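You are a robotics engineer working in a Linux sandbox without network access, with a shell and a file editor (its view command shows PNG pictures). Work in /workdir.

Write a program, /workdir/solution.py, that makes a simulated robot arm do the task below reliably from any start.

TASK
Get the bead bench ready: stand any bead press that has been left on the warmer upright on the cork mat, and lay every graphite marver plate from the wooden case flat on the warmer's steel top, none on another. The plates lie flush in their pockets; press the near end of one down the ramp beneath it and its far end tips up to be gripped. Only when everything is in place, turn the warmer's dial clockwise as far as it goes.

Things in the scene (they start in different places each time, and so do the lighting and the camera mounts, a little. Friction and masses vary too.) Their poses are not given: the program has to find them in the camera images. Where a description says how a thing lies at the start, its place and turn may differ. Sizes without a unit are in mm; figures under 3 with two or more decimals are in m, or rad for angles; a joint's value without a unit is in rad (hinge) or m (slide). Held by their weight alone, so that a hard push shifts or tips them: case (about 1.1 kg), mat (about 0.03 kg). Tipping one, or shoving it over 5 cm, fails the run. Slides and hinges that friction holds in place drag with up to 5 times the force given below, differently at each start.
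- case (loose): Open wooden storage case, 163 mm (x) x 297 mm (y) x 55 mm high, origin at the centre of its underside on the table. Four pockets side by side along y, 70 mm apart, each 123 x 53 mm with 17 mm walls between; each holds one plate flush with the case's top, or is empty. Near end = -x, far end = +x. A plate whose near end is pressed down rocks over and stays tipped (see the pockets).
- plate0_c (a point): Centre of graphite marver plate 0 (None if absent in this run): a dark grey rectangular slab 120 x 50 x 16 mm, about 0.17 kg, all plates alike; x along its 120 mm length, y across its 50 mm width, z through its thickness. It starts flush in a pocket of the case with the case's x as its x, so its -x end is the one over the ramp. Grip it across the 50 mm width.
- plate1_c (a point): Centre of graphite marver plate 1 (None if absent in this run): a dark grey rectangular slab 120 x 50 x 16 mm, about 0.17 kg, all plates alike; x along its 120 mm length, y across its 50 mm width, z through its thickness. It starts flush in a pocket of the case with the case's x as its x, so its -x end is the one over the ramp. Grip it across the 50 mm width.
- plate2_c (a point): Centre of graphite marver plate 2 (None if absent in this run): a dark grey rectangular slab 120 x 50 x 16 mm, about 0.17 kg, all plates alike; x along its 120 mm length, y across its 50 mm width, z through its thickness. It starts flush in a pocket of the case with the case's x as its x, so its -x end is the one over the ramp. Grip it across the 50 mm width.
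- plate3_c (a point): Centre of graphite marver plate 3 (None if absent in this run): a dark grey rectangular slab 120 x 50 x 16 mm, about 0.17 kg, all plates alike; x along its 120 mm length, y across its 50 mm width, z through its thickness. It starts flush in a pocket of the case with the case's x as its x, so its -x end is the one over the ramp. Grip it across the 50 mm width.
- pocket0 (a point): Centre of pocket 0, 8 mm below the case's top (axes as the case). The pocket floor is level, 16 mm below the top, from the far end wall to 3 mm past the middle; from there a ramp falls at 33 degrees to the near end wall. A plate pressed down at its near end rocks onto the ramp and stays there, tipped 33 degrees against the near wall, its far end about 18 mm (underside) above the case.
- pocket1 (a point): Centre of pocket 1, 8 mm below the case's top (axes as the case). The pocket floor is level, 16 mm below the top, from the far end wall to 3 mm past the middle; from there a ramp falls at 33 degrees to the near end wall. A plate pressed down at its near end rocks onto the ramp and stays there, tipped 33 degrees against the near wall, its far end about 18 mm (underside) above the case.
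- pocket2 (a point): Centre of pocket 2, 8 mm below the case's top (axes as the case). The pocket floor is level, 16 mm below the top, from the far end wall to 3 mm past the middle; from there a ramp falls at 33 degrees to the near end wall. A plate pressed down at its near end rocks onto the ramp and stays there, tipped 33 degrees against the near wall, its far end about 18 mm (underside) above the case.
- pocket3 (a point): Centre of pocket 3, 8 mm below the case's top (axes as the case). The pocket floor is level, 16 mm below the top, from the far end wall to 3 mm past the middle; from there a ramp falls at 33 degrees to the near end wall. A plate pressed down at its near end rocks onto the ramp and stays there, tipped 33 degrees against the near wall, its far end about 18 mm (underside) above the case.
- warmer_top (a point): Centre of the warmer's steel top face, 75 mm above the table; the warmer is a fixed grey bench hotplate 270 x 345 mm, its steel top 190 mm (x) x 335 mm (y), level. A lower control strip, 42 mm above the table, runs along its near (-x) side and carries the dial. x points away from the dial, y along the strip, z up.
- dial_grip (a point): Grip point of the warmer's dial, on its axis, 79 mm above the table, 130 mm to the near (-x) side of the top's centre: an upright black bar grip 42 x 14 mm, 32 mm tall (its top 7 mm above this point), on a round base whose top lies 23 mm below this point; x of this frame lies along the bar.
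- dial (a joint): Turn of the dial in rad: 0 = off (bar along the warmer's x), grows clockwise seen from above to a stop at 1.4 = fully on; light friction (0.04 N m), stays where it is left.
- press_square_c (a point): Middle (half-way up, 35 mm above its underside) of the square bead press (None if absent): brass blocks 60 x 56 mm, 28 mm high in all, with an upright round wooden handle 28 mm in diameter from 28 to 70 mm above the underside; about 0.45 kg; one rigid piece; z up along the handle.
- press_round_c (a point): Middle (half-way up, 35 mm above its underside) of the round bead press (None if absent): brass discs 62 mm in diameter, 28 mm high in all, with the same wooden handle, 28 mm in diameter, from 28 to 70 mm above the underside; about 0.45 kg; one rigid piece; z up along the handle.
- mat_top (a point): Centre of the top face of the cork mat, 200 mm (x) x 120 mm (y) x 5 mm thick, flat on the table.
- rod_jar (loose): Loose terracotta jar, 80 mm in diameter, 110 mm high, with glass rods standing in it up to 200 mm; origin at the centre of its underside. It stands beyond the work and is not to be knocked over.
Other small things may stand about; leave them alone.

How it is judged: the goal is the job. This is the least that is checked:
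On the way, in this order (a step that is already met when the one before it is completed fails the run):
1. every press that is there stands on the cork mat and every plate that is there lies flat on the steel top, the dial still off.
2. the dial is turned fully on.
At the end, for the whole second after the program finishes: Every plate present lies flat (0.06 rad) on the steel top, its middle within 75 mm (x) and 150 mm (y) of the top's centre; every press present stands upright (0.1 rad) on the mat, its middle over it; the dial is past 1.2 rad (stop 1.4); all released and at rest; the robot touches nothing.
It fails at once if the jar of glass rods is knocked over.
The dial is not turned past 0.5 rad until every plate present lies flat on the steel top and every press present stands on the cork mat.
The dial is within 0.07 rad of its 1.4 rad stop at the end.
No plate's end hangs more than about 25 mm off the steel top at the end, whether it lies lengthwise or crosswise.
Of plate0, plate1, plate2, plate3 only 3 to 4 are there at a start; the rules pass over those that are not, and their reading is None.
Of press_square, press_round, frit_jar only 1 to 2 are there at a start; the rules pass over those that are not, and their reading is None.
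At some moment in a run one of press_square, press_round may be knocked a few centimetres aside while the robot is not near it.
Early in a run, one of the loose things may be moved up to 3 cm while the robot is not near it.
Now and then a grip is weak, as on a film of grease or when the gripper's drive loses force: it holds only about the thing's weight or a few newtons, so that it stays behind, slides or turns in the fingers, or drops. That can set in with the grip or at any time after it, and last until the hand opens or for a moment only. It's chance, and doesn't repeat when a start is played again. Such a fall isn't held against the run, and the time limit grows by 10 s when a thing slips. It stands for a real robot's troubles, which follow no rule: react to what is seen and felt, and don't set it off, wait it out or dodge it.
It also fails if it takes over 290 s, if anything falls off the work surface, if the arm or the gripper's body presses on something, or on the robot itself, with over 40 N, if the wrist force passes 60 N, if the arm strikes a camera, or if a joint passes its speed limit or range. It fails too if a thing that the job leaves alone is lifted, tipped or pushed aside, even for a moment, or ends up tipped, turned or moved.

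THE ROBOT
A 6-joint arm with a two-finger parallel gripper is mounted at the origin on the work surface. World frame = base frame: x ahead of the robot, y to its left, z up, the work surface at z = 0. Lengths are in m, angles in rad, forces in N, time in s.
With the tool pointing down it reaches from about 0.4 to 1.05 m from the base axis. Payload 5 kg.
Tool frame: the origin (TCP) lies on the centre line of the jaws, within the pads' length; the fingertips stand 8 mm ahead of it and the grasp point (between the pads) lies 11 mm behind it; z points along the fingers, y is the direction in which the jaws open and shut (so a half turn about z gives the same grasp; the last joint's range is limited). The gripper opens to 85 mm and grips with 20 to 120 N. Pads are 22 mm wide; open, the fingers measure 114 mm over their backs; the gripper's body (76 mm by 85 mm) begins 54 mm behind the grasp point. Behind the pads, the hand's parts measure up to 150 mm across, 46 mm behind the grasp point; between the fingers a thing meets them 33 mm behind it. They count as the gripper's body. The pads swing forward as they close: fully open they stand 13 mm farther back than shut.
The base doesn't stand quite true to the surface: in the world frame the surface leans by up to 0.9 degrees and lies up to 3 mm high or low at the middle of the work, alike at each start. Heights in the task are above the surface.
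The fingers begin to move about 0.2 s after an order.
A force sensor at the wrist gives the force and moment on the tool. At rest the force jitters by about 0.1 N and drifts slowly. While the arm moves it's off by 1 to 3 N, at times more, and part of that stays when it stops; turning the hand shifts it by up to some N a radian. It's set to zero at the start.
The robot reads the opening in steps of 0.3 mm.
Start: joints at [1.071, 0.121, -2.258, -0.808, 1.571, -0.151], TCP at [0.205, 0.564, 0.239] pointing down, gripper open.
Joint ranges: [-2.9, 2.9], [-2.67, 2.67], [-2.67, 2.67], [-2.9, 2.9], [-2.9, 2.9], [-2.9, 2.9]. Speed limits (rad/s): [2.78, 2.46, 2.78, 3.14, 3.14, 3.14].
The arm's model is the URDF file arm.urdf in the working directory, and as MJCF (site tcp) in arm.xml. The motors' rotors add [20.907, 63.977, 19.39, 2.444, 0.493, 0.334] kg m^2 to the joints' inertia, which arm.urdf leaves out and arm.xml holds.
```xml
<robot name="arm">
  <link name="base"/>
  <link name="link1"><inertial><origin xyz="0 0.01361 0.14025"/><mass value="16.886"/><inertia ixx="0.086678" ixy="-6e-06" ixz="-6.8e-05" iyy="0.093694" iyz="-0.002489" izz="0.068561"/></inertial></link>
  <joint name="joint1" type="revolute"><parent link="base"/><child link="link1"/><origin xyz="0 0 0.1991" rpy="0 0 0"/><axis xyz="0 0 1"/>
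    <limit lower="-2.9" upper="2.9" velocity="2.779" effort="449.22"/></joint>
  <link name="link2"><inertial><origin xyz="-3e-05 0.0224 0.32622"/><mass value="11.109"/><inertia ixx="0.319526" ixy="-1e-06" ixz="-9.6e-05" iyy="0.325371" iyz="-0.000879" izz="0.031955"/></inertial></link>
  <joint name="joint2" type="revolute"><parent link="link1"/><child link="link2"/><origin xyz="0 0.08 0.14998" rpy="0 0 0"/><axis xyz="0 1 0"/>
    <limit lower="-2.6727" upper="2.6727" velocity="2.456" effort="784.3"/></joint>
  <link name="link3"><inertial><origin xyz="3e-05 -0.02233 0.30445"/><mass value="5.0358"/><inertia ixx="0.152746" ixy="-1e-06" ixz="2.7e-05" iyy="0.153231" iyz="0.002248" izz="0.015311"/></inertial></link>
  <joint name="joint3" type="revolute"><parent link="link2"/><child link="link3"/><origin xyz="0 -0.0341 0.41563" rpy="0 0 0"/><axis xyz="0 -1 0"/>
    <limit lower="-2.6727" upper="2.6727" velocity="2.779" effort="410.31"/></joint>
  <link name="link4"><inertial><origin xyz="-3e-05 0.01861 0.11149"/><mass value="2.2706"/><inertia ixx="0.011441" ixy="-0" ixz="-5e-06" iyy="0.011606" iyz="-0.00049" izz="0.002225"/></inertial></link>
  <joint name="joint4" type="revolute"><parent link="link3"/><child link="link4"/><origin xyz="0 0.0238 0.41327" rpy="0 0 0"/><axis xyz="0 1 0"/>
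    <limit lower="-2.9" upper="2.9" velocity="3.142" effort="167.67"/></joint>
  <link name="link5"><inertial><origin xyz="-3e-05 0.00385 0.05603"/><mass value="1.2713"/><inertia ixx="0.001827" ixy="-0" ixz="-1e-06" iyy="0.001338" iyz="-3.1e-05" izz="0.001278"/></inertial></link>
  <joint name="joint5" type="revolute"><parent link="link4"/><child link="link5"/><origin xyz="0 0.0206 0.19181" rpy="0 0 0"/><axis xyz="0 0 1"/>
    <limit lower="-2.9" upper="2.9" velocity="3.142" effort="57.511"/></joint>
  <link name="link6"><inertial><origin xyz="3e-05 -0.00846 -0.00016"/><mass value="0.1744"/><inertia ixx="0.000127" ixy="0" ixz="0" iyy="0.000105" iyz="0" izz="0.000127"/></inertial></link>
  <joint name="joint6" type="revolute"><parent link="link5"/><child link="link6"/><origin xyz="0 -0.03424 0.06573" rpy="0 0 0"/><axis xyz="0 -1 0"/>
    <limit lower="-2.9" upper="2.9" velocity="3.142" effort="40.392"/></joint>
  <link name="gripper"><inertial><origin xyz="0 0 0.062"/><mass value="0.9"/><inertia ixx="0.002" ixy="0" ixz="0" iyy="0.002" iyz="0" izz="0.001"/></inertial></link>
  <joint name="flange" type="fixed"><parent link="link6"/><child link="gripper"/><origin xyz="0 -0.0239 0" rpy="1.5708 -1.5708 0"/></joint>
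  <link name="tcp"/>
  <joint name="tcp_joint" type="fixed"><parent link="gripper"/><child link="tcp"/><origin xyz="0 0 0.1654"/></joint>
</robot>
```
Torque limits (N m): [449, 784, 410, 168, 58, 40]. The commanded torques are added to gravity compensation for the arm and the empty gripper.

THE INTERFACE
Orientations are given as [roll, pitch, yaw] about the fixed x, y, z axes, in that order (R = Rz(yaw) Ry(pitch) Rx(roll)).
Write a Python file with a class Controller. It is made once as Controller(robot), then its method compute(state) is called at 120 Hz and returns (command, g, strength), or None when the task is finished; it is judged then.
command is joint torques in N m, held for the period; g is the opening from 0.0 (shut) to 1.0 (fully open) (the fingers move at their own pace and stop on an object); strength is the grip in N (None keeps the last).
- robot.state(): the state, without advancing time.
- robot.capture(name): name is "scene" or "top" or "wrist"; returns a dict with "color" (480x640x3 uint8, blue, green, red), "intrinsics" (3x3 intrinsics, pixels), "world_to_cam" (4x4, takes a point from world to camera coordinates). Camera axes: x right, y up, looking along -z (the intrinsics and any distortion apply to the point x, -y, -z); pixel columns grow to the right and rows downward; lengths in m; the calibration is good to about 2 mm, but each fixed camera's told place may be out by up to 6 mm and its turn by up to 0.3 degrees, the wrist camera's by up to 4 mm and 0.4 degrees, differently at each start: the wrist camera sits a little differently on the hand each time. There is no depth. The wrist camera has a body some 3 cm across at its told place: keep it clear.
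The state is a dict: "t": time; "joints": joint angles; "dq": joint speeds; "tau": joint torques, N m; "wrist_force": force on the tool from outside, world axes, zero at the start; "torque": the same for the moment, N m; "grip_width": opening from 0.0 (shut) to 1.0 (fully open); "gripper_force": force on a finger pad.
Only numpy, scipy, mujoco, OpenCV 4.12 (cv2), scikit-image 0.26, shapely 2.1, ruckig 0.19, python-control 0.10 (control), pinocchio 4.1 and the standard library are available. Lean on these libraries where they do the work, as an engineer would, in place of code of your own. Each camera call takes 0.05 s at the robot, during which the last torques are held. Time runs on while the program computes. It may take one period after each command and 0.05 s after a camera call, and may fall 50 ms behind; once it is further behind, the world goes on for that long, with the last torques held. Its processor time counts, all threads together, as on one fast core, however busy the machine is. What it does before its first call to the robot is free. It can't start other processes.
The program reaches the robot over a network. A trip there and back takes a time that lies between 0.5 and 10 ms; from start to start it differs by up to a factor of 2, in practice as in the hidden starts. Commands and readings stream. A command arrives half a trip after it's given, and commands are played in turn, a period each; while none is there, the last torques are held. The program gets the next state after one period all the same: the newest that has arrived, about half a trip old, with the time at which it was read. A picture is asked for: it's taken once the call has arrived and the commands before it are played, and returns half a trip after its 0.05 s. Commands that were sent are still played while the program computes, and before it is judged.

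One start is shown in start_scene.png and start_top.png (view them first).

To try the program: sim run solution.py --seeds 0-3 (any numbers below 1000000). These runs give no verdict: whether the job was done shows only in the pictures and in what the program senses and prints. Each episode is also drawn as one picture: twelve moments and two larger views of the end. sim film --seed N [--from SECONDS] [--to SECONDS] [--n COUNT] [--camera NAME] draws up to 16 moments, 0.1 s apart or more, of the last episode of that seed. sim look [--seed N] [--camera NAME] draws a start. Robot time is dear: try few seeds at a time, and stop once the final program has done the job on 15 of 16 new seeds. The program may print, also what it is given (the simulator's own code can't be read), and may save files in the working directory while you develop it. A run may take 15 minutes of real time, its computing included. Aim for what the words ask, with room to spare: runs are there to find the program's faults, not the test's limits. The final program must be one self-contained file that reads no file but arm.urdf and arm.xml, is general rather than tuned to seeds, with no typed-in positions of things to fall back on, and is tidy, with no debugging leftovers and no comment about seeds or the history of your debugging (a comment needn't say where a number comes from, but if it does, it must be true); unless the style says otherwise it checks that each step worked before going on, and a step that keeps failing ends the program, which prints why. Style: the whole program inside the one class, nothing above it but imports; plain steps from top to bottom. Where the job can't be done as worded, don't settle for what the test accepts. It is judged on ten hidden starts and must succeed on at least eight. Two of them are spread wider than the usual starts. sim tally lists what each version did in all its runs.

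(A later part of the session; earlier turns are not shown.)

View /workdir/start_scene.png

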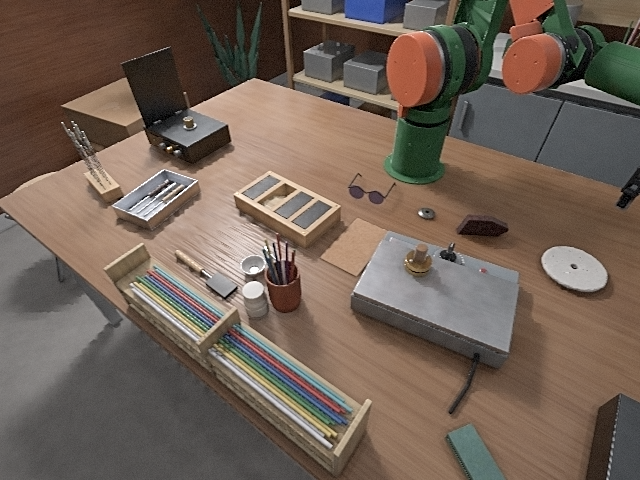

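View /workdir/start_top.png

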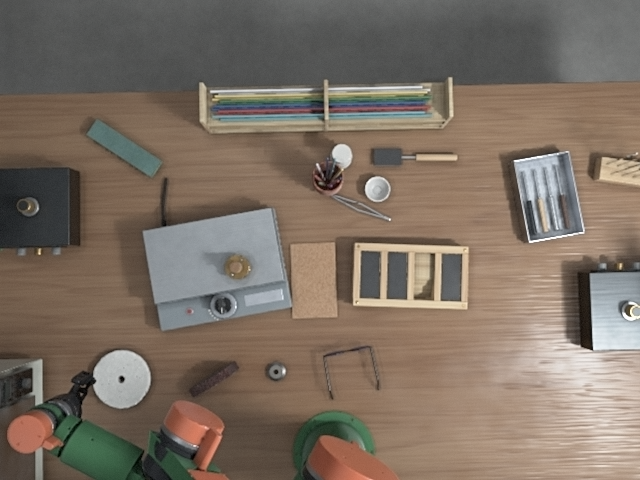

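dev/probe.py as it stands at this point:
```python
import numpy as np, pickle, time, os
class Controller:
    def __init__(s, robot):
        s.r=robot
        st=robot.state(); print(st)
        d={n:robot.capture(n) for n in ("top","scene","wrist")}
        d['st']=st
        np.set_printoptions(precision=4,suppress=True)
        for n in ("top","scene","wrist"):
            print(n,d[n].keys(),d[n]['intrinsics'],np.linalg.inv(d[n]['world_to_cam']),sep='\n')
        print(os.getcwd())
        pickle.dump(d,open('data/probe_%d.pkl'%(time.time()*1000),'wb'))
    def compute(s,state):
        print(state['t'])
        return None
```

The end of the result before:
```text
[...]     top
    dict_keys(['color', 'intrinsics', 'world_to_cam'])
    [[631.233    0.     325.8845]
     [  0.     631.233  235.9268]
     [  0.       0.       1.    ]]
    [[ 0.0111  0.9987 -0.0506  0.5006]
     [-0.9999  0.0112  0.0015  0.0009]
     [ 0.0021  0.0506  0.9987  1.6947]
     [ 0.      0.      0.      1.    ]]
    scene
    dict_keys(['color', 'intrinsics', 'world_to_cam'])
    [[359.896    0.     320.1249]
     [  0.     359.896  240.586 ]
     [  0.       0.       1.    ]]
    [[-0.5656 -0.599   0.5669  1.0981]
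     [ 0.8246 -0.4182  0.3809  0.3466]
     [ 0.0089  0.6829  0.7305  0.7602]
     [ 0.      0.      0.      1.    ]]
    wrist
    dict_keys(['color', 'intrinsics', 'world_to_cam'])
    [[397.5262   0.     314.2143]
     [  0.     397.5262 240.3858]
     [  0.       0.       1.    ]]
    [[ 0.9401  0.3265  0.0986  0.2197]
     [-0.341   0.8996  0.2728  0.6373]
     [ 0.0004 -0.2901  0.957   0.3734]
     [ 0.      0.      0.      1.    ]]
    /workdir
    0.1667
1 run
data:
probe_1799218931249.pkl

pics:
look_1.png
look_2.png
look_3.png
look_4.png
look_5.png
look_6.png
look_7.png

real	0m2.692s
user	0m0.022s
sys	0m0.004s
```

```bash
cd /workdir; rm data/*; cat > dev/probe.py <<'E'
import pickle
class Controller:
    def __init__(s, robot):
        d={n:robot.capture(n) for n in ("top","scene","wrist")}
        d['st']=robot.state()
        pickle.dump(d,open('data/last.pkl','wb'))
    def compute(s,state):
        return None
E
for s in $(seq 0 23); do sim run dev/probe.py --seeds $s >/dev/null; mv data/last.pkl data/p$s.pkl; done
cat > dev/v1.py <<'E'
import pickle,numpy as np,cv2
np.set_printoptions(precision=4,suppress=True,linewidth=160)
T=[]
for s in range(24):
    d=pickle.load(open(f'data/p{s}.pkl','rb'))
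    print(s,*[(np.linalg.inv(d[n]['world_to_cam'])[:3,3],d[n]['intrinsics'][0,0].round()) for n in('top','scene','wrist')])
    T.append(d['top']['color'][110:380,100:560])
cv2.imwrite('m.png',np.vstack([np.hstack(T[i:i+3]) for i in range(6,24,3)]))
E
python dev/v1.py
```

View /workdir/m.png

```text
0 (array([0.5006, 0.0009, 1.6947]), np.float64(631.0)) (array([1.0981, 0.3466, 0.7602]), np.float64(360.0)) (array([0.2197, 0.6373, 0.3734]), np.float64(398.0))
1 (array([0.4998, 0.0215, 1.6766]), np.float64(631.0)) (array([1.0822, 0.3673, 0.7607]), np.float64(360.0)) (array([0.2197, 0.6373, 0.3734]), np.float64(398.0))
2 (array([ 0.4977, -0.0072,  1.6779]), np.float64(631.0)) (array([1.0706, 0.3728, 0.7549]), np.float64(360.0)) (array([0.2197, 0.6373, 0.3734]), np.float64(398.0))
3 (array([ 0.5268, -0.0106,  1.7106]), np.float64(631.0)) (array([1.0876, 0.3726, 0.7554]), np.float64(360.0)) (array([0.2197, 0.6373, 0.3734]), np.float64(398.0))
4 (array([ 0.5167, -0.0076,  1.7003]), np.float64(631.0)) (array([1.111 , 0.3632, 0.7496]), np.float64(360.0)) (array([0.2197, 0.6373, 0.3734]), np.float64(398.0))
5 (array([0.5039, 0.0006, 1.7081]), np.float64(631.0)) (array([1.1102, 0.3677, 0.7567]), np.float64(360.0)) (array([0.2197, 0.6373, 0.3734]), np.float64(398.0))
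6 (array([0.4955, 0.0054, 1.6748]), np.float64(631.0)) (array([1.1002, 0.3745, 0.7651]), np.float64(360.0)) (array([0.2197, 0.6373, 0.3734]), np.float64(398.0))
7 (array([0.4847, 0.0007, 1.6852]), np.float64(631.0)) (array([1.0731, 0.3529, 0.7356]), np.float64(360.0)) (array([0.2197, 0.6373, 0.3734]), np.float64(398.0))
8 (array([0.5   , 0.0151, 1.7109]), np.float64(631.0)) (array([1.0974, 0.3856, 0.7541]), np.float64(360.0)) (array([0.2197, 0.6373, 0.3734]), np.float64(398.0))
9 (array([ 0.5147, -0.0043,  1.6935]), np.float64(631.0)) (array([1.0693, 0.3666, 0.7637]), np.float64(360.0)) (array([0.2197, 0.6373, 0.3734]), np.float64(398.0))
10 (array([ 0.4963, -0.0062,  1.6975]), np.float64(631.0)) (array([1.1087, 0.3598, 0.7376]), np.float64(360.0)) (array([0.2197, 0.6373, 0.3734]), np.float64(398.0))
11 (array([0.5114, 0.0022, 1.7108]), np.float64(631.0)) (array([1.08  , 0.3615, 0.7682]), np.float64(360.0)) (array([0.2197, 0.6373, 0.3734]), np.float64(398.0))
12 (array([0.5082, 0.0145, 1.6822]), np.float64(631.0)) (array([1.1102, 0.3767, 0.7394]), np.float64(360.0)) (array([0.2197, 0.6373, 0.3734]), np.float64(398.0))
13 (array([0.5241, 0.0114, 1.7055]), np.float64(631.0)) (array([1.0704, 0.3788, 0.7373]), np.float64(360.0)) (array([0.2197, 0.6373, 0.3734]), np.float64(398.0))
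14 (array([0.5291, 0.016 , 1.6855]), np.float64(631.0)) (array([1.0725, 0.3851, 0.7733]), np.float64(360.0)) (array([0.2197, 0.6373, 0.3734]), np.float64(398.0))
15 (array([ 0.5297, -0.0108,  1.7037]), np.float64(631.0)) (array([1.0795, 0.357 , 0.7305]), np.float64(360.0)) (array([0.2197, 0.6373, 0.3734]), np.float64(398.0))
16 (array([0.4867, 0.001 , 1.6755]), np.float64(631.0)) (array([1.0844, 0.3795, 0.7458]), np.float64(360.0)) (array([0.2197, 0.6373, 0.3734]), np.float64(398.0))
17 (array([0.5043, 0.0296, 1.7053]), np.float64(631.0)) (array([1.081 , 0.3686, 0.7389]), np.float64(360.0)) (array([0.2197, 0.6373, 0.3734]), np.float64(398.0))
18 (array([0.5308, 0.0067, 1.6947]), np.float64(631.0)) (array([1.1064, 0.3675, 0.7642]), np.float64(360.0)) (array([0.2197, 0.6373, 0.3734]), np.float64(398.0))
19 (array([0.5216, 0.0025, 1.7   ]), np.float64(631.0)) (array([1.1077, 0.3641, 0.75  ]), np.float64(360.0)) (array([0.2197, 0.6373, 0.3734]), np.float64(398.0))
20 (array([0.4993, 0.0179, 1.7183]), np.float64(631.0)) (array([1.0752, 0.3673, 0.7444]), np.float64(360.0)) (array([0.2197, 0.6373, 0.3734]), np.float64(398.0))
21 (array([0.5264, 0.0139, 1.7153]), np.float64(631.0)) (array([1.1054, 0.378 , 0.7527]), np.float64(360.0)) (array([0.2197, 0.6373, 0.3734]), np.float64(398.0))
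22 (array([ 0.495 , -0.0082,  1.6891]), np.float64(631.0)) (array([1.1074, 0.3733, 0.7668]), np.float64(360.0)) (array([0.2197, 0.6373, 0.3734]), np.float64(398.0))
23 (array([ 0.5068, -0.0155,  1.681 ]), np.float64(631.0)) (array([1.1004, 0.3572, 0.738 ]), np.float64(360.0)) (array([0.2197, 0.6373, 0.3734]), np.float64(398.0))
```

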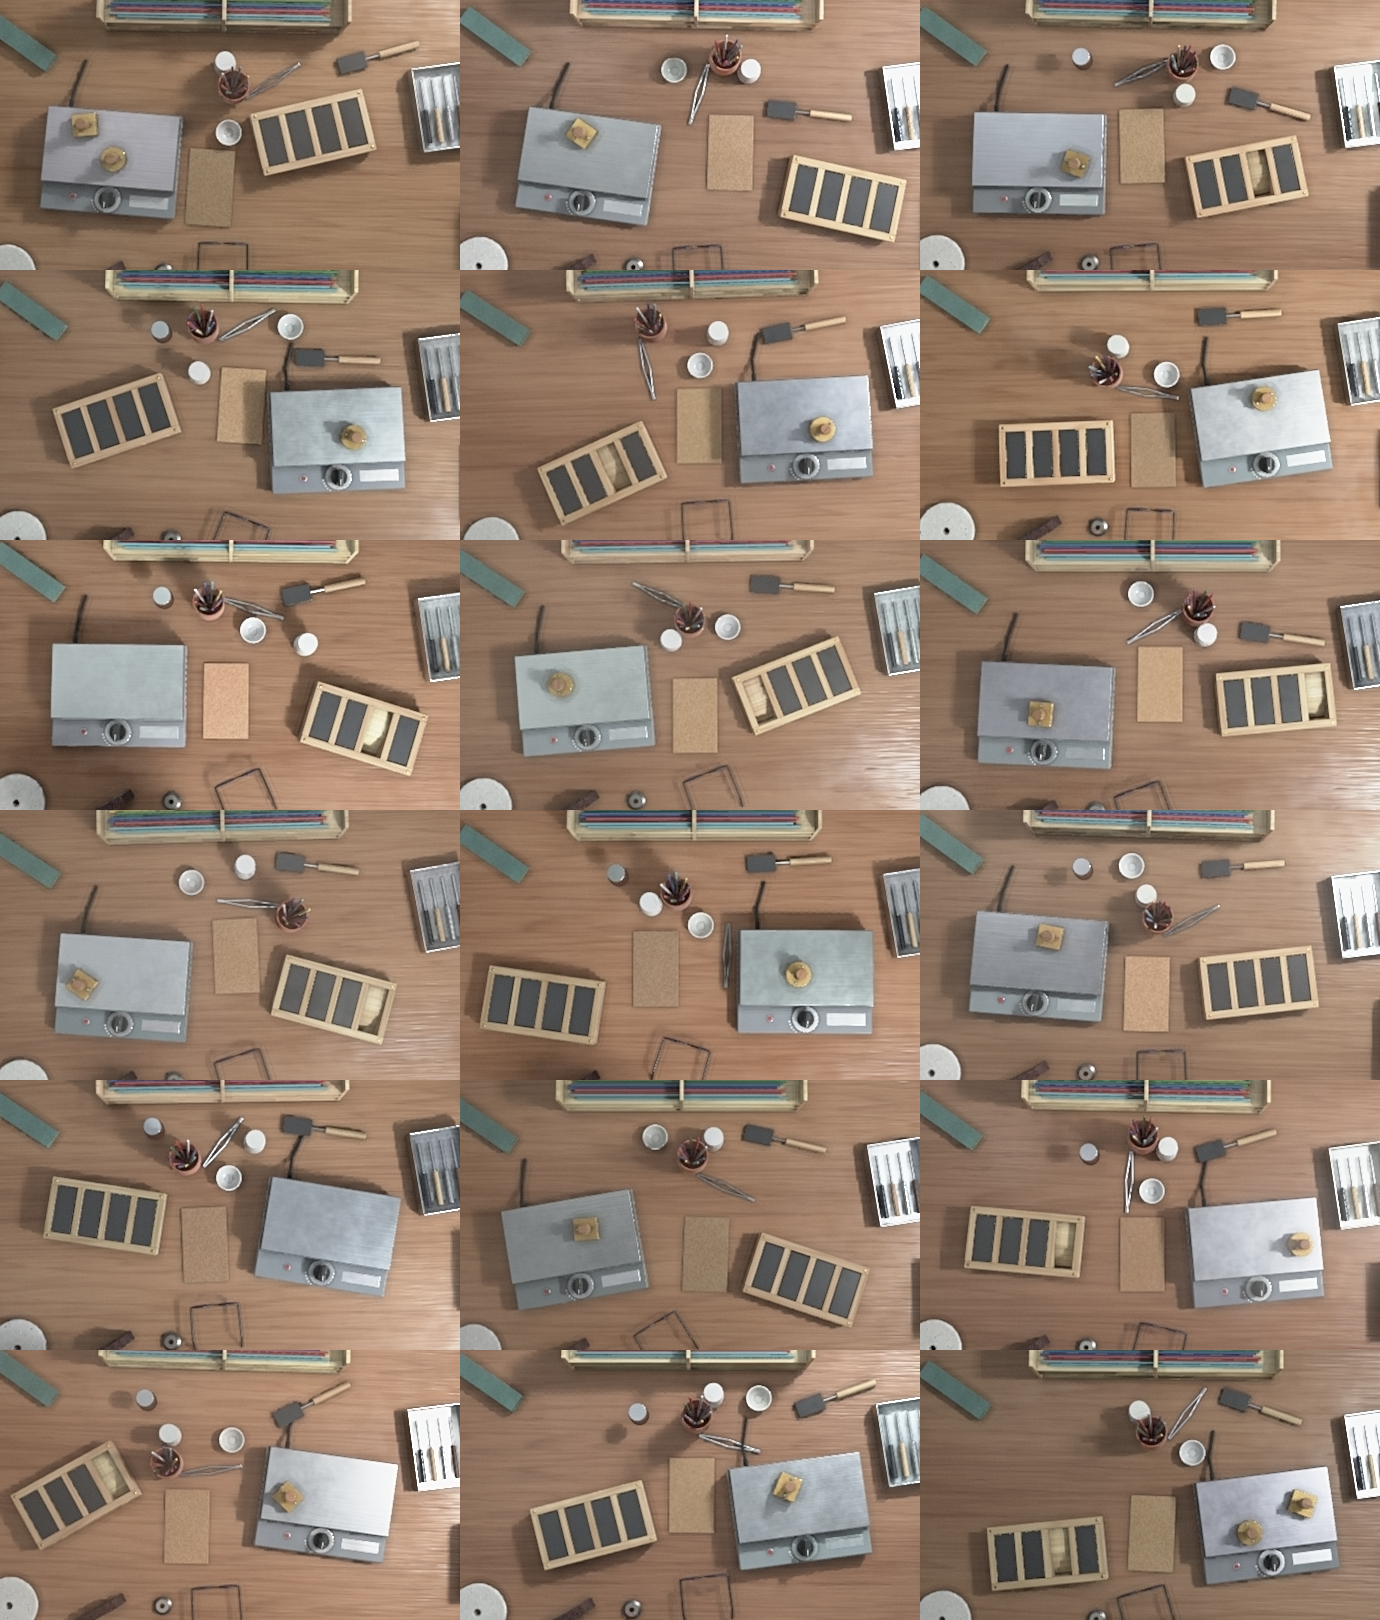

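```bash
cd /workdir; cat > dev/v2.py <<'E'
import pickle,numpy as np,cv2
T=[]
for s in (0,3,6,9,15,18,19,21):
    d=pickle.load(open(f'data/p{s}.pkl','rb'))
    im=d['top']['color'][130:350,130:530]
    f=np.log(cv2.GaussianBlur(im.astype(np.float32),(0,0),0.8)+8)
    sat=f[...,2]-f[...,0]; yel=(f[...,1]-f[...,0])-0.45*sat
    g=lambda a,lo,hi: cv2.cvtColor(np.clip((a-lo)/(hi-lo)*255,0,255).astype(np.uint8),cv2.COLOR_GRAY2BGR)
    T.append(np.hstack([im,g(sat,-.1,.9),g(yel,-.1,.15)]))
cv2.imwrite('m.png',np.vstack(T))
E
python dev/v2.py
```

View /workdir/m.png

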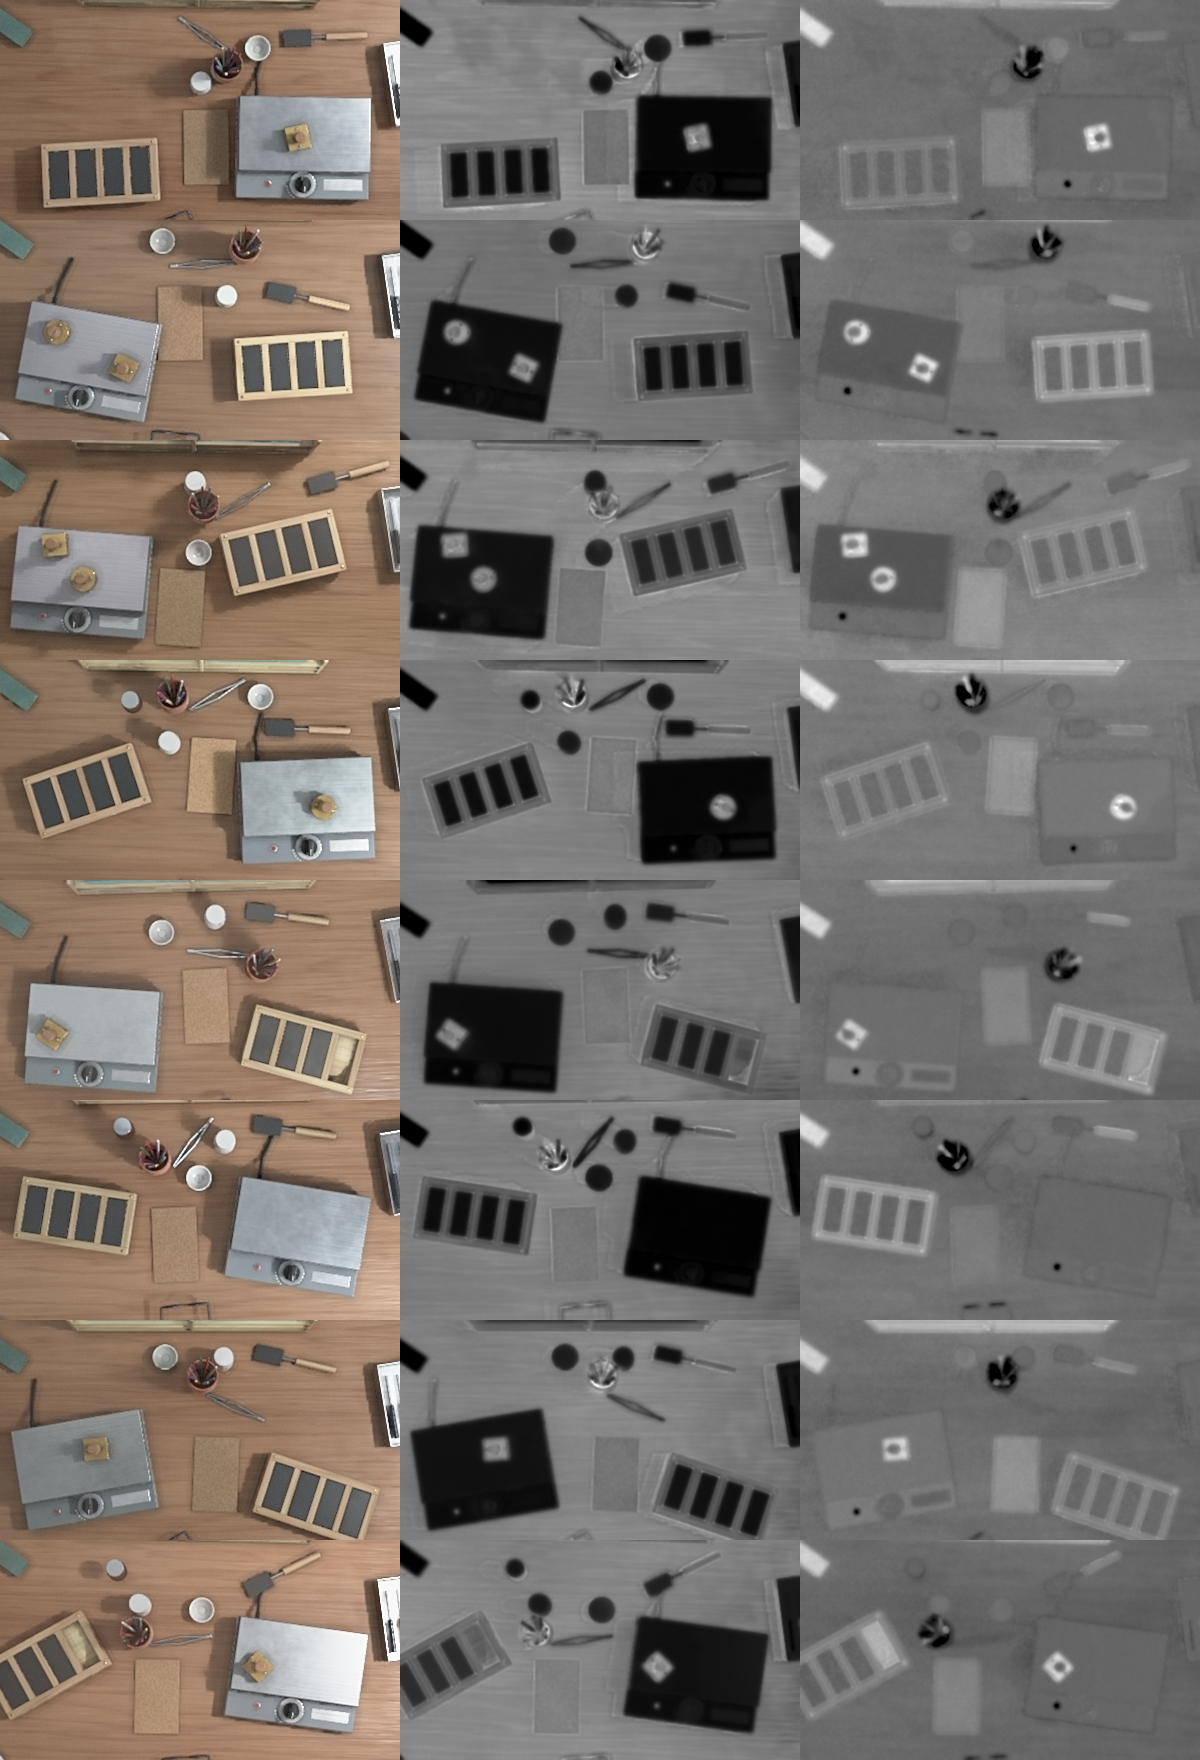

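```bash
cd /workdir; cat > dev/v3.py <<'E'
import pickle,numpy as np,cv2,time,mujoco
from scipy import ndimage
np.set_printoptions(precision=3,suppress=True,linewidth=200)
def feats(im):
    f=np.log(cv2.GaussianBlur(im.astype(np.float32),(0,0),0.7)+8)
    warm=f[...,2]-f[...,0]
    return np.dstack([f.mean(2),warm,f[...,1]-f[...,0]-0.45*warm])
def proj(d,P):
    c=P@d['world_to_cam'][:3,:3].T+d['world_to_cam'][:3,3]
    c=c*[1,-1,-1]; u=c@d['intrinsics'].T
    return u[...,:2]/u[...,2:]
res=.003
xs=np.arange(.15,1.0,res); ys=np.arange(-.7,.7,res)
def plan(d,F,z):
    X,Y=np.meshgrid(xs,ys,indexing='ij')
    uv=proj(d,np.dstack([X,Y,0*X+z])).astype(np.float32)
    return cv2.remap(F,uv,None,cv2.INTER_LINEAR,borderMode=cv2.BORDER_REPLICATE)
def rect(x,y,a,b): return (abs(x)<a/2)&(abs(y)<b/2)
def search(M,fn,rad,yaws):
    n=int(rad/res); g=np.arange(-n,n+1)*res; X,Y=np.meshgrid(g,g,indexing='ij'); best=[]
    for a in yaws:
        x=X*np.cos(a)+Y*np.sin(a); y=-X*np.sin(a)+Y*np.cos(a)
        i,o=fn(x,y); K=(i/i.sum()-o/o.sum()).astype(np.float32)
        S=cv2.filter2D(M,-1,K); k=np.unravel_index(S.argmax(),S.shape)
        best.append((S[k],xs[k[0]],ys[k[1]],a))
    return np.array(max(best))
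T=[]
for s in range(24):
    d=pickle.load(open(f'data/p{s}.pkl','rb'))['top']; t=time.time()
    F=feats(d['color']); yaws=np.radians(np.arange(-45,46,3))
    M=plan(d,F,.06); grey=np.clip((0.35-M[...,1])/.15,0,1)
    w=search(grey,lambda x,y:(rect(x,y,.27,.345),rect(x,y,.31,.385)&~rect(x,y,.27,.345)),.25,yaws)
    def cs(x,y):
        i=rect(x,(y%.07)-.035,.12,.05)&(abs(y)<.14); return i,rect(x,y,.163,.297)&~i
    c=search(grey,cs,.18,yaws)
    M=plan(d,F,.005); Y=M[...,2].copy()
    X_,Y_=np.meshgrid(xs,ys,indexing='ij'); med=np.median(Y[(X_>.3)&(X_<.8)&(abs(Y_)<.4)&(M[...,1]>.35)])
    Y=np.clip(Y-med,0,.03); Y[M[...,1]<.3]=0
    for o,a,b in((w,.27,.345),(c,.183,.317)):
        x=(X_-o[1])*np.cos(o[3])+(Y_-o[2])*np.sin(o[3]); y=-(X_-o[1])*np.sin(o[3])+(Y_-o[2])*np.cos(o[3]); Y[rect(x,y,a,b)]=0
    m=search(Y,lambda x,y:(rect(x,y,.2,.12),rect(x,y,.23,.15)&~rect(x,y,.2,.12)),.14,yaws)
    M=plan(d,F,.11); 
    j=search(np.clip(med-M[...,2],0,.1),lambda x,y:(np.hypot(x,y)<.04,(np.hypot(x,y)>.05)&(np.hypot(x,y)<.07)),.07,[0])
    R=lambda o,x,y:o[1:3]+np.array([[np.cos(o[3]),-np.sin(o[3])],[np.sin(o[3]),np.cos(o[3])]])@[x,y]
    rp=min(np.hypot(*R(c,-.045,y)) for y in(-.105,-.035,.035,.105));rg=min(np.hypot(*R(c,.03,y)) for y in(-.105,-.035,.035,.105))
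    print(s,w,c,m,j[:3],'r press %.3f grip %.3f dial %.3f'%(rp,rg,np.hypot(*R(w,-.09,0))),round(time.time()-t,2))
    im=d['color'].copy()
    for o,a,b,z in((w,.27,.345,.06),(c,.163,.297,.055),(m,.2,.12,.005),(j,.08,.08,.11)):
        P=np.array([[*R(o,i*a/2,k*b/2),z] for i,k in((1,1),(1,-1),(-1,-1),(-1,1))])
        cv2.polylines(im,[proj(d,P).round().astype(np.int32)],True,(0,255,0))
    T.append(im[130:370,110:540])
cv2.imwrite('m.png',np.vstack([np.hstack(T[i:i+4]) for i in range(0,24,4)]))
E
OMP_NUM_THREADS=1 python dev/v3.py
```

View /workdir/m.png

```text
0 [ 0.832  0.48  -0.277  0.   ] [0.495 0.414 0.248 0.   ] [ 0.018  0.477 -0.025  0.052] [ 0.056  0.687 -0.082] r press 0.396 grip 0.466 dial 0.478 0.57
1 [ 0.848  0.477  0.278 -0.052] [0.476 0.993 0.608 0.   ] [ 0.023  0.474 -0.001 -0.052] [ 0.056  0.765 -0.043] r press 1.073 grip 1.140 dial 0.479 0.55
2 [ 0.837  0.48  -0.271  0.157] [ 0.454  0.474  0.29  -0.105] [ 0.007  0.873 -0.316  0.157] [0.067 0.762 0.155] r press 0.460 grip 0.526 dial 0.484 0.55
3 [ 0.737  0.468  0.272 -0.157] [0.457 0.999 0.584 0.   ] [0.008 0.573 0.029 0.052] [ 0.056  0.768 -0.133] r press 1.068 grip 1.135 dial 0.475 0.55
4 [ 0.811  0.486  0.278 -0.105] [ 0.523  0.54  -0.307 -0.157] [ 0.022  0.522 -0.034 -0.052] [0.06  0.672 0.077] r press 0.548 grip 0.622 dial 0.490 0.56
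5 [0.787 0.483 0.287 0.052] [ 0.452  0.993 -0.7    0.   ] [ 0.021  0.462 -0.112  0.052] [0.062 0.657 0.008] r press 1.119 grip 1.183 dial 0.484 0.56
6 [ 0.829  0.501  0.278 -0.052] [ 0.465  0.594 -0.232  0.262] [ 0.019  0.435  0.026 -0.052] [ 0.068  0.696 -0.028] r press 0.542 grip 0.608 dial 0.499 0.55
7 [ 0.775  0.48   0.266 -0.105] [0.474 0.996 0.635 0.   ] [ 0.022  0.525 -0.103  0.052] [ 0.062  0.762 -0.076] r press 1.089 grip 1.155 dial 0.478 0.56
8 [0.814 0.48  0.275 0.   ] [0.413 0.405 0.23  0.   ] [0.02  0.531 0.011 0.052] [ 0.057  0.741 -0.091] r press 0.381 grip 0.453 dial 0.477 0.56
9 [ 0.799  0.492 -0.274  0.052] [0.57  0.537 0.299 0.367] [ 0.02   0.582 -0.025 -0.052] [0.066 0.777 0.077] r press 0.564 grip 0.639 dial 0.489 0.57
10 [ 0.822  0.489 -0.274  0.   ] [ 0.503  0.999 -0.661  0.   ] [ 0.022  0.504 -0.001 -0.052] [0.056 0.762 0.116] r press 1.104 grip 1.170 dial 0.484 0.57
11 [ 0.874  0.474 -0.283  0.157] [0.634 0.408 0.251 0.   ] [0.014 0.417 0.002 0.052] [0.066 0.618 0.116] r press 0.391 grip 0.462 dial 0.486 0.59
12 [0.901 0.495 0.287 0.   ] [ 0.427  0.987 -0.619  0.   ] [ 0.009  0.483  0.011 -0.105] [0.057 0.732 0.062] r press 1.073 grip 1.140 dial 0.496 0.56
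13 [0.72  0.495 0.278 0.052] [ 0.407  0.543 -0.265  0.367] [ 0.022  0.447 -0.007 -0.052] [0.048 0.693 0.002] r press 0.498 grip 0.556 dial 0.489 0.55
14 [ 0.806  0.471  0.275 -0.052] [0.441 0.99  0.692 0.   ] [ 0.021  0.555 -0.016 -0.052] [ 0.069  0.744 -0.106] r press 1.112 grip 1.177 dial 0.473 0.54
15 [ 0.716  0.468  0.269 -0.105] [0.44  0.99  0.635 0.   ] [ 0.017  0.543 -0.025  0.052] [ 0.054  0.639 -0.166] r press 1.083 grip 1.149 dial 0.470 0.55
16 [ 0.861  0.474 -0.292  0.   ] [ 0.588  0.414  0.386 -0.157] [0.014 0.507 0.095 0.052] [0.06  0.693 0.041] r press 0.457 grip 0.509 dial 0.482 0.56
17 [ 0.61   0.489  0.278 -0.052] [0.515 0.999 0.698 0.   ] [ 0.012  0.42  -0.004  0.052] [ 0.051  0.621 -0.025] r press 1.123 grip 1.188 dial 0.489 0.56
18 [ 0.813  0.492 -0.262 -0.209] [ 0.426  0.99  -0.643  0.   ] [0.008 0.468 0.059 0.052] [0.067 0.696 0.101] r press 1.087 grip 1.153 dial 0.472 0.53
19 [0.846 0.486 0.284 0.157] [ 0.499  0.408 -0.316 -0.314] [ 0.021  0.474 -0.058 -0.052] [ 0.066  0.726 -0.019] r press 0.446 grip 0.520 dial 0.480 0.54
20 [ 0.585  0.477 -0.295  0.105] [0.464 0.996 0.476 0.   ] [ 0.02   0.465 -0.001  0.052] [0.06  0.771 0.002] r press 1.021 grip 1.091 dial 0.493 0.53
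21 [ 0.8    0.507 -0.268 -0.105] [0.496 0.519 0.389 0.576] [0.019 0.438 0.098 0.052] [0.048 0.603 0.149] r press 0.602 grip 0.677 dial 0.491 0.53
22 [ 0.803  0.474 -0.286  0.157] [0.457 0.99  0.482 0.   ] [ 0.021  0.513 -0.01   0.052] [ 0.059  0.714 -0.022] r press 1.017 grip 1.087 dial 0.488 0.53
23 [ 0.598  0.471 -0.286  0.157] [0.415 0.993 0.479 0.   ] [ 0.021  0.444  0.005 -0.052] [0.067 0.699 0.005] r press 1.019 grip 1.089 dial 0.486 0.53
```

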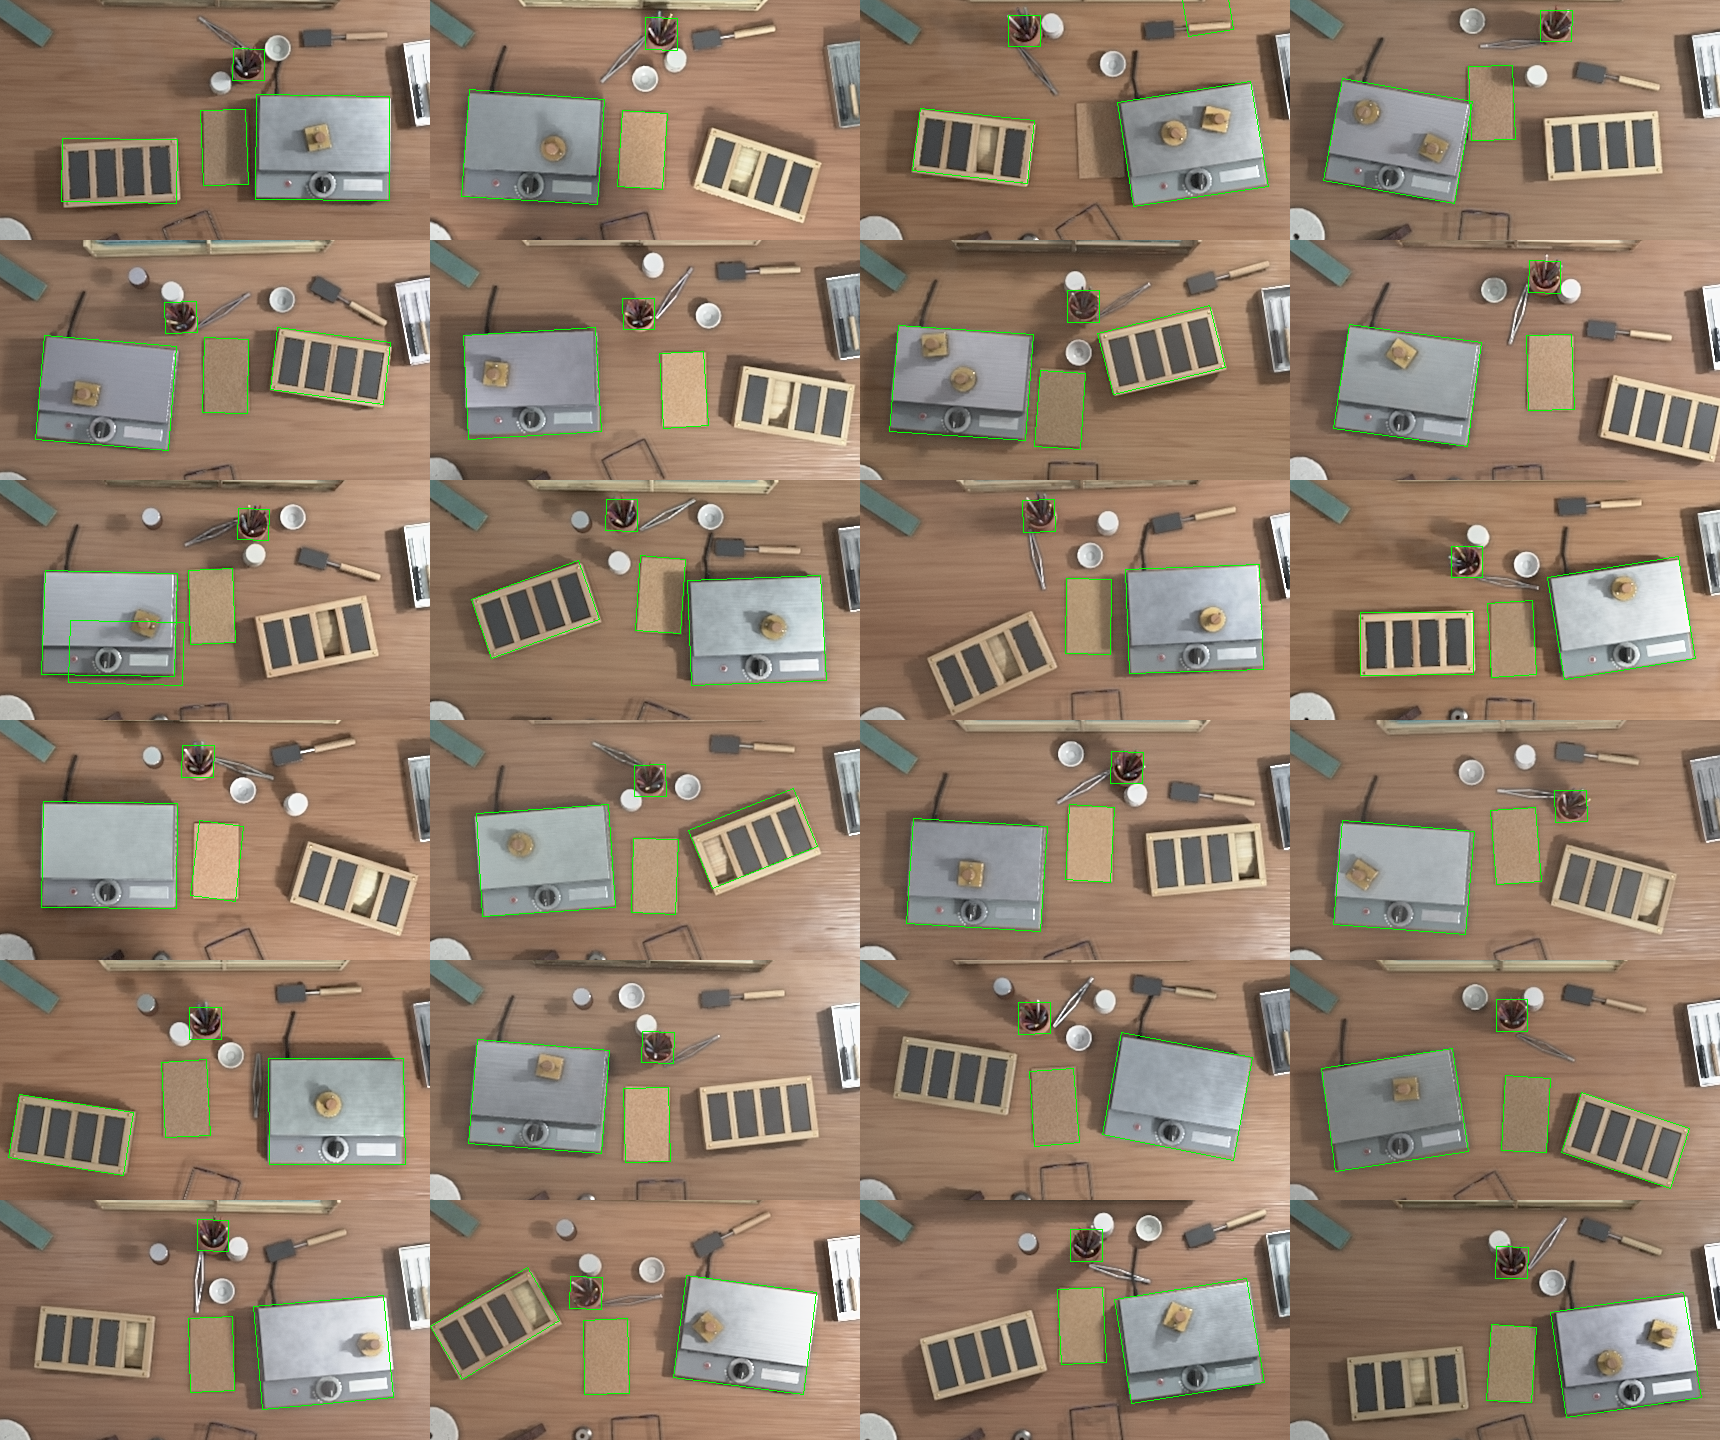

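```bash
cd /workdir; cat > dev/v4.py <<'E'
import pickle,numpy as np,mujoco
np.set_printoptions(precision=4,suppress=True,linewidth=200)
m=mujoco.MjModel.from_xml_path('arm.xml');D=mujoco.MjData(m)
d=pickle.load(open('data/p0.pkl','rb'));D.qpos[:]=d['st']['joints'];mujoco.mj_forward(m,D)
T=np.eye(4);T[:3,:3]=D.site_xmat[0].reshape(3,3);T[:3,3]=D.site_xpos[0];print(T)
print(np.linalg.inv(T)@np.linalg.inv(d['wrist']['world_to_cam']))
exec(open('dev/v3.py').read().split('T=[]')[0])
for s in range(24):
    d=pickle.load(open(f'data/p{s}.pkl','rb'))['top']
    F=feats(d['color']); yaws=np.radians(np.arange(-45,46,3))
    M=plan(d,F,.06);X_,Y_=np.meshgrid(xs,ys,indexing='ij'); tab=np.median(M[(X_>.3)&(X_<.8)&(abs(Y_)<.5)&(M[...,1]>.25)],axis=0)
    grey=np.clip((0.24-M[...,1])/.1,0,1)
    w=search(grey,lambda x,y:(rect(x,y,.27,.345),rect(x,y,.31,.385)&~rect(x,y,.27,.345)),.25,yaws)
    def cs(x,y):
        i=rect(x,(y%.07)-.035,.12,.05)&(abs(y)<.14); return i,rect(x,y,.163,.297)&~i
    c=search(grey,cs,.18,yaws)
    R=lambda o,x,y:o[1:3]+np.array([[np.cos(o[3]),-np.sin(o[3])],[np.sin(o[3]),np.cos(o[3])]])@[x,y]
    at=lambda p:M[int((p[0]-.15)/res),int((p[1]+.7)/res)]
    rp=min(np.hypot(*R(c,-.045,y)) for y in(-.105,-.035,.035,.105));rg=min(np.hypot(*R(c,.03,y)) for y in(-.105,-.035,.035,.105))
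    print(s,w.round(2),c.round(2),'%.3f %.3f'%(rp,rg),tab.round(2),'wall',at(R(c,-.072,0)).round(2),'plate',at(R(c,0,.035)).round(2),'steel',at(R(w,.11,0)).round(2))
E
python dev/v4.py
```

```text
[[ 0.3417  0.9398 -0.0006  0.2049]
 [ 0.9398 -0.3417 -0.001   0.5635]
 [-0.0011 -0.0002 -1.      0.2387]
 [ 0.      0.      0.      1.    ]]
[[ 0.0008  0.9573  0.289   0.0743]
 [ 1.     -0.0006 -0.0007 -0.0113]
 [-0.0006  0.289  -0.9573 -0.1347]
 [ 0.      0.      0.      1.    ]]
0 [ 0.9   0.48 -0.28  0.  ] [0.87 0.41 0.25 0.05] 0.396 0.468 [4.75 0.42 0.01] wall [5.01 0.32 0.03] plate [ 4.33 -0.05 -0.  ] steel [ 5.16 -0.08  0.  ]
1 [ 0.91  0.48  0.28 -0.05] [ 0.6   0.41 -0.29 -0.31] 0.442 0.517 [ 4.94  0.41 -0.01] wall [5.44 0.2  0.06] plate [5.45 0.16 0.06] steel [ 5.13 -0.07  0.01]
2 [ 0.86  0.48 -0.27  0.16] [ 0.63  0.47  0.29 -0.1 ] 0.454 0.520 [4.78 0.45 0.02] wall [5.12 0.34 0.05] plate [ 4.33 -0.03 -0.  ] steel [ 5.13 -0.04  0.  ]
3 [ 0.84  0.47  0.27 -0.16] [ 0.76  0.46 -0.26  0.05] 0.442 0.512 [4.89 0.36 0.01] wall [5.34 0.28 0.06] plate [ 4.61 -0.04  0.01] steel [ 5.16 -0.05 -0.01]
4 [ 0.88  0.49  0.28 -0.1 ] [ 0.88  0.53 -0.31 -0.21] 0.548 0.622 [4.9  0.38 0.  ] wall [5.17 0.32 0.04] plate [ 4.55 -0.05 -0.  ] steel [ 5.08 -0.08 -0.03]
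5 [0.88 0.48 0.29 0.  ] [ 0.53  0.42 -0.4  -0.16] 0.483 0.551 [4.89 0.38 0.01] wall [5.39 0.24 0.06] plate [5.4  0.22 0.06] steel [ 5.04 -0.06 -0.03]
6 [ 0.86  0.5   0.28 -0.05] [ 0.81  0.59 -0.23  0.26] 0.540 0.606 [4.83 0.43 0.03] wall [5.15 0.32 0.04] plate [4.55 0.04 0.  ] steel [ 5.18 -0.03 -0.02]
7 [ 0.89  0.48  0.27 -0.1 ] [ 0.79  0.41 -0.39 -0.21] 0.481 0.551 [ 4.92  0.36 -0.01] wall [5.38 0.27 0.05] plate [ 4.7  -0.05 -0.  ] steel [ 5.09 -0.02  0.01]
8 [0.9  0.48 0.28 0.  ] [ 0.65  0.46 -0.26  0.21] 0.429 0.492 [4.87 0.38 0.01] wall [5.24 0.34 0.04] plate [ 4.56 -0.03  0.  ] steel [ 5.26 -0.07 -0.01]
9 [ 0.9   0.49 -0.27  0.05] [0.87 0.53 0.3  0.37] 0.560 0.635 [4.84 0.39 0.02] wall [5.1  0.32 0.03] plate [ 4.4  -0.04  0.01] steel [ 5.15 -0.07  0.02]
10 [ 0.92  0.49 -0.27  0.  ] [0.59 0.39 0.25 0.37] 0.410 0.485 [4.86 0.41 0.  ] wall [5.08 0.36 0.04] plate [ 4.42  0.05 -0.  ] steel [ 5.21 -0.09 -0.01]
11 [ 0.91  0.47 -0.28  0.16] [0.82 0.41 0.25 0.05] 0.396 0.467 [4.88 0.45 0.02] wall [5.23 0.37 0.04] plate [ 4.4  -0.03  0.  ] steel [4.95 0.03 0.02]
12 [0.96 0.5  0.29 0.  ] [ 0.72  0.42 -0.34 -0.31] 0.465 0.539 [4.9  0.43 0.01] wall [5.37 0.25 0.05] plate [ 4.69 -0.05 -0.  ] steel [ 5.26 -0.06  0.02]
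13 [0.88 0.5  0.28 0.05] [ 0.63  0.53 -0.27  0.37] 0.485 0.541 [4.91 0.37 0.  ] wall [5.38 0.24 0.06] plate [4.71 0.01 0.  ] steel [ 5.22 -0.05  0.03]
14 [ 0.88  0.47  0.28 -0.05] [ 0.66  0.52 -0.32  0.1 ] 0.509 0.574 [4.9  0.38 0.01] wall [5.31 0.28 0.05] plate [ 4.67 -0.03  0.  ] steel [ 5.06 -0.06 -0.01]
15 [ 0.88  0.47  0.27 -0.1 ] [ 0.64  0.42 -0.28 -0.31] 0.444 0.519 [4.9  0.38 0.01] wall [5.33 0.23 0.05] plate [4.68 0.02 0.01] steel [ 5.21 -0.05  0.01]
16 [ 0.91  0.47 -0.29  0.  ] [ 0.88  0.41  0.38 -0.16] 0.455 0.508 [4.88 0.45 0.01] wall [5.07 0.31 0.06] plate [ 4.46 -0.04  0.  ] steel [ 5.16 -0.06  0.03]
17 [ 0.87  0.49  0.28 -0.05] [ 0.83  0.46 -0.29  0.16] 0.447 0.511 [4.94 0.34 0.01] wall [5.33 0.26 0.05] plate [ 4.67  0.02 -0.  ] steel [5.09 0.28 0.05]
18 [ 0.94  0.49 -0.26 -0.21] [ 0.85  0.56  0.31 -0.16] 0.543 0.607 [4.88 0.39 0.01] wall [5.06 0.29 0.06] plate [ 4.39 -0.05 -0.  ] steel [ 5.15 -0.08  0.  ]
19 [0.9  0.49 0.28 0.16] [ 0.88  0.41 -0.32 -0.31] 0.446 0.520 [4.81 0.4  0.01] wall [5.1  0.31 0.03] plate [ 4.52 -0.03 -0.  ] steel [ 4.96 -0.03  0.01]
20 [ 0.85  0.48 -0.3   0.1 ] [ 0.65  0.5   0.38 -0.1 ] 0.522 0.583 [ 4.84  0.38 -0.01] wall [5.07 0.31 0.05] plate [ 4.4  -0.04  0.  ] steel [ 5.37 -0.04 -0.01]
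21 [ 0.89  0.51 -0.27 -0.1 ] [0.58 0.52 0.39 0.58] 0.600 0.675 [4.92 0.41 0.  ] wall [5.08 0.33 0.03] plate [ 4.39  0.08 -0.  ] steel [ 5.43 -0.02 -0.  ]
22 [ 0.89  0.47 -0.29  0.1 ] [0.86 0.44 0.25 0.26] 0.442 0.517 [ 4.84  0.38 -0.01] wall [5.14 0.28 0.04] plate [ 4.44 -0.04  0.  ] steel [ 5.31 -0.07  0.01]
23 [ 0.82  0.47 -0.29  0.16] [0.64 0.39 0.27 0.1 ] 0.394 0.466 [4.72 0.37 0.01] wall [4.99 0.3  0.06] plate [ 4.2  -0.03 -0.  ] steel [ 5.3  -0.07 -0.02]
```

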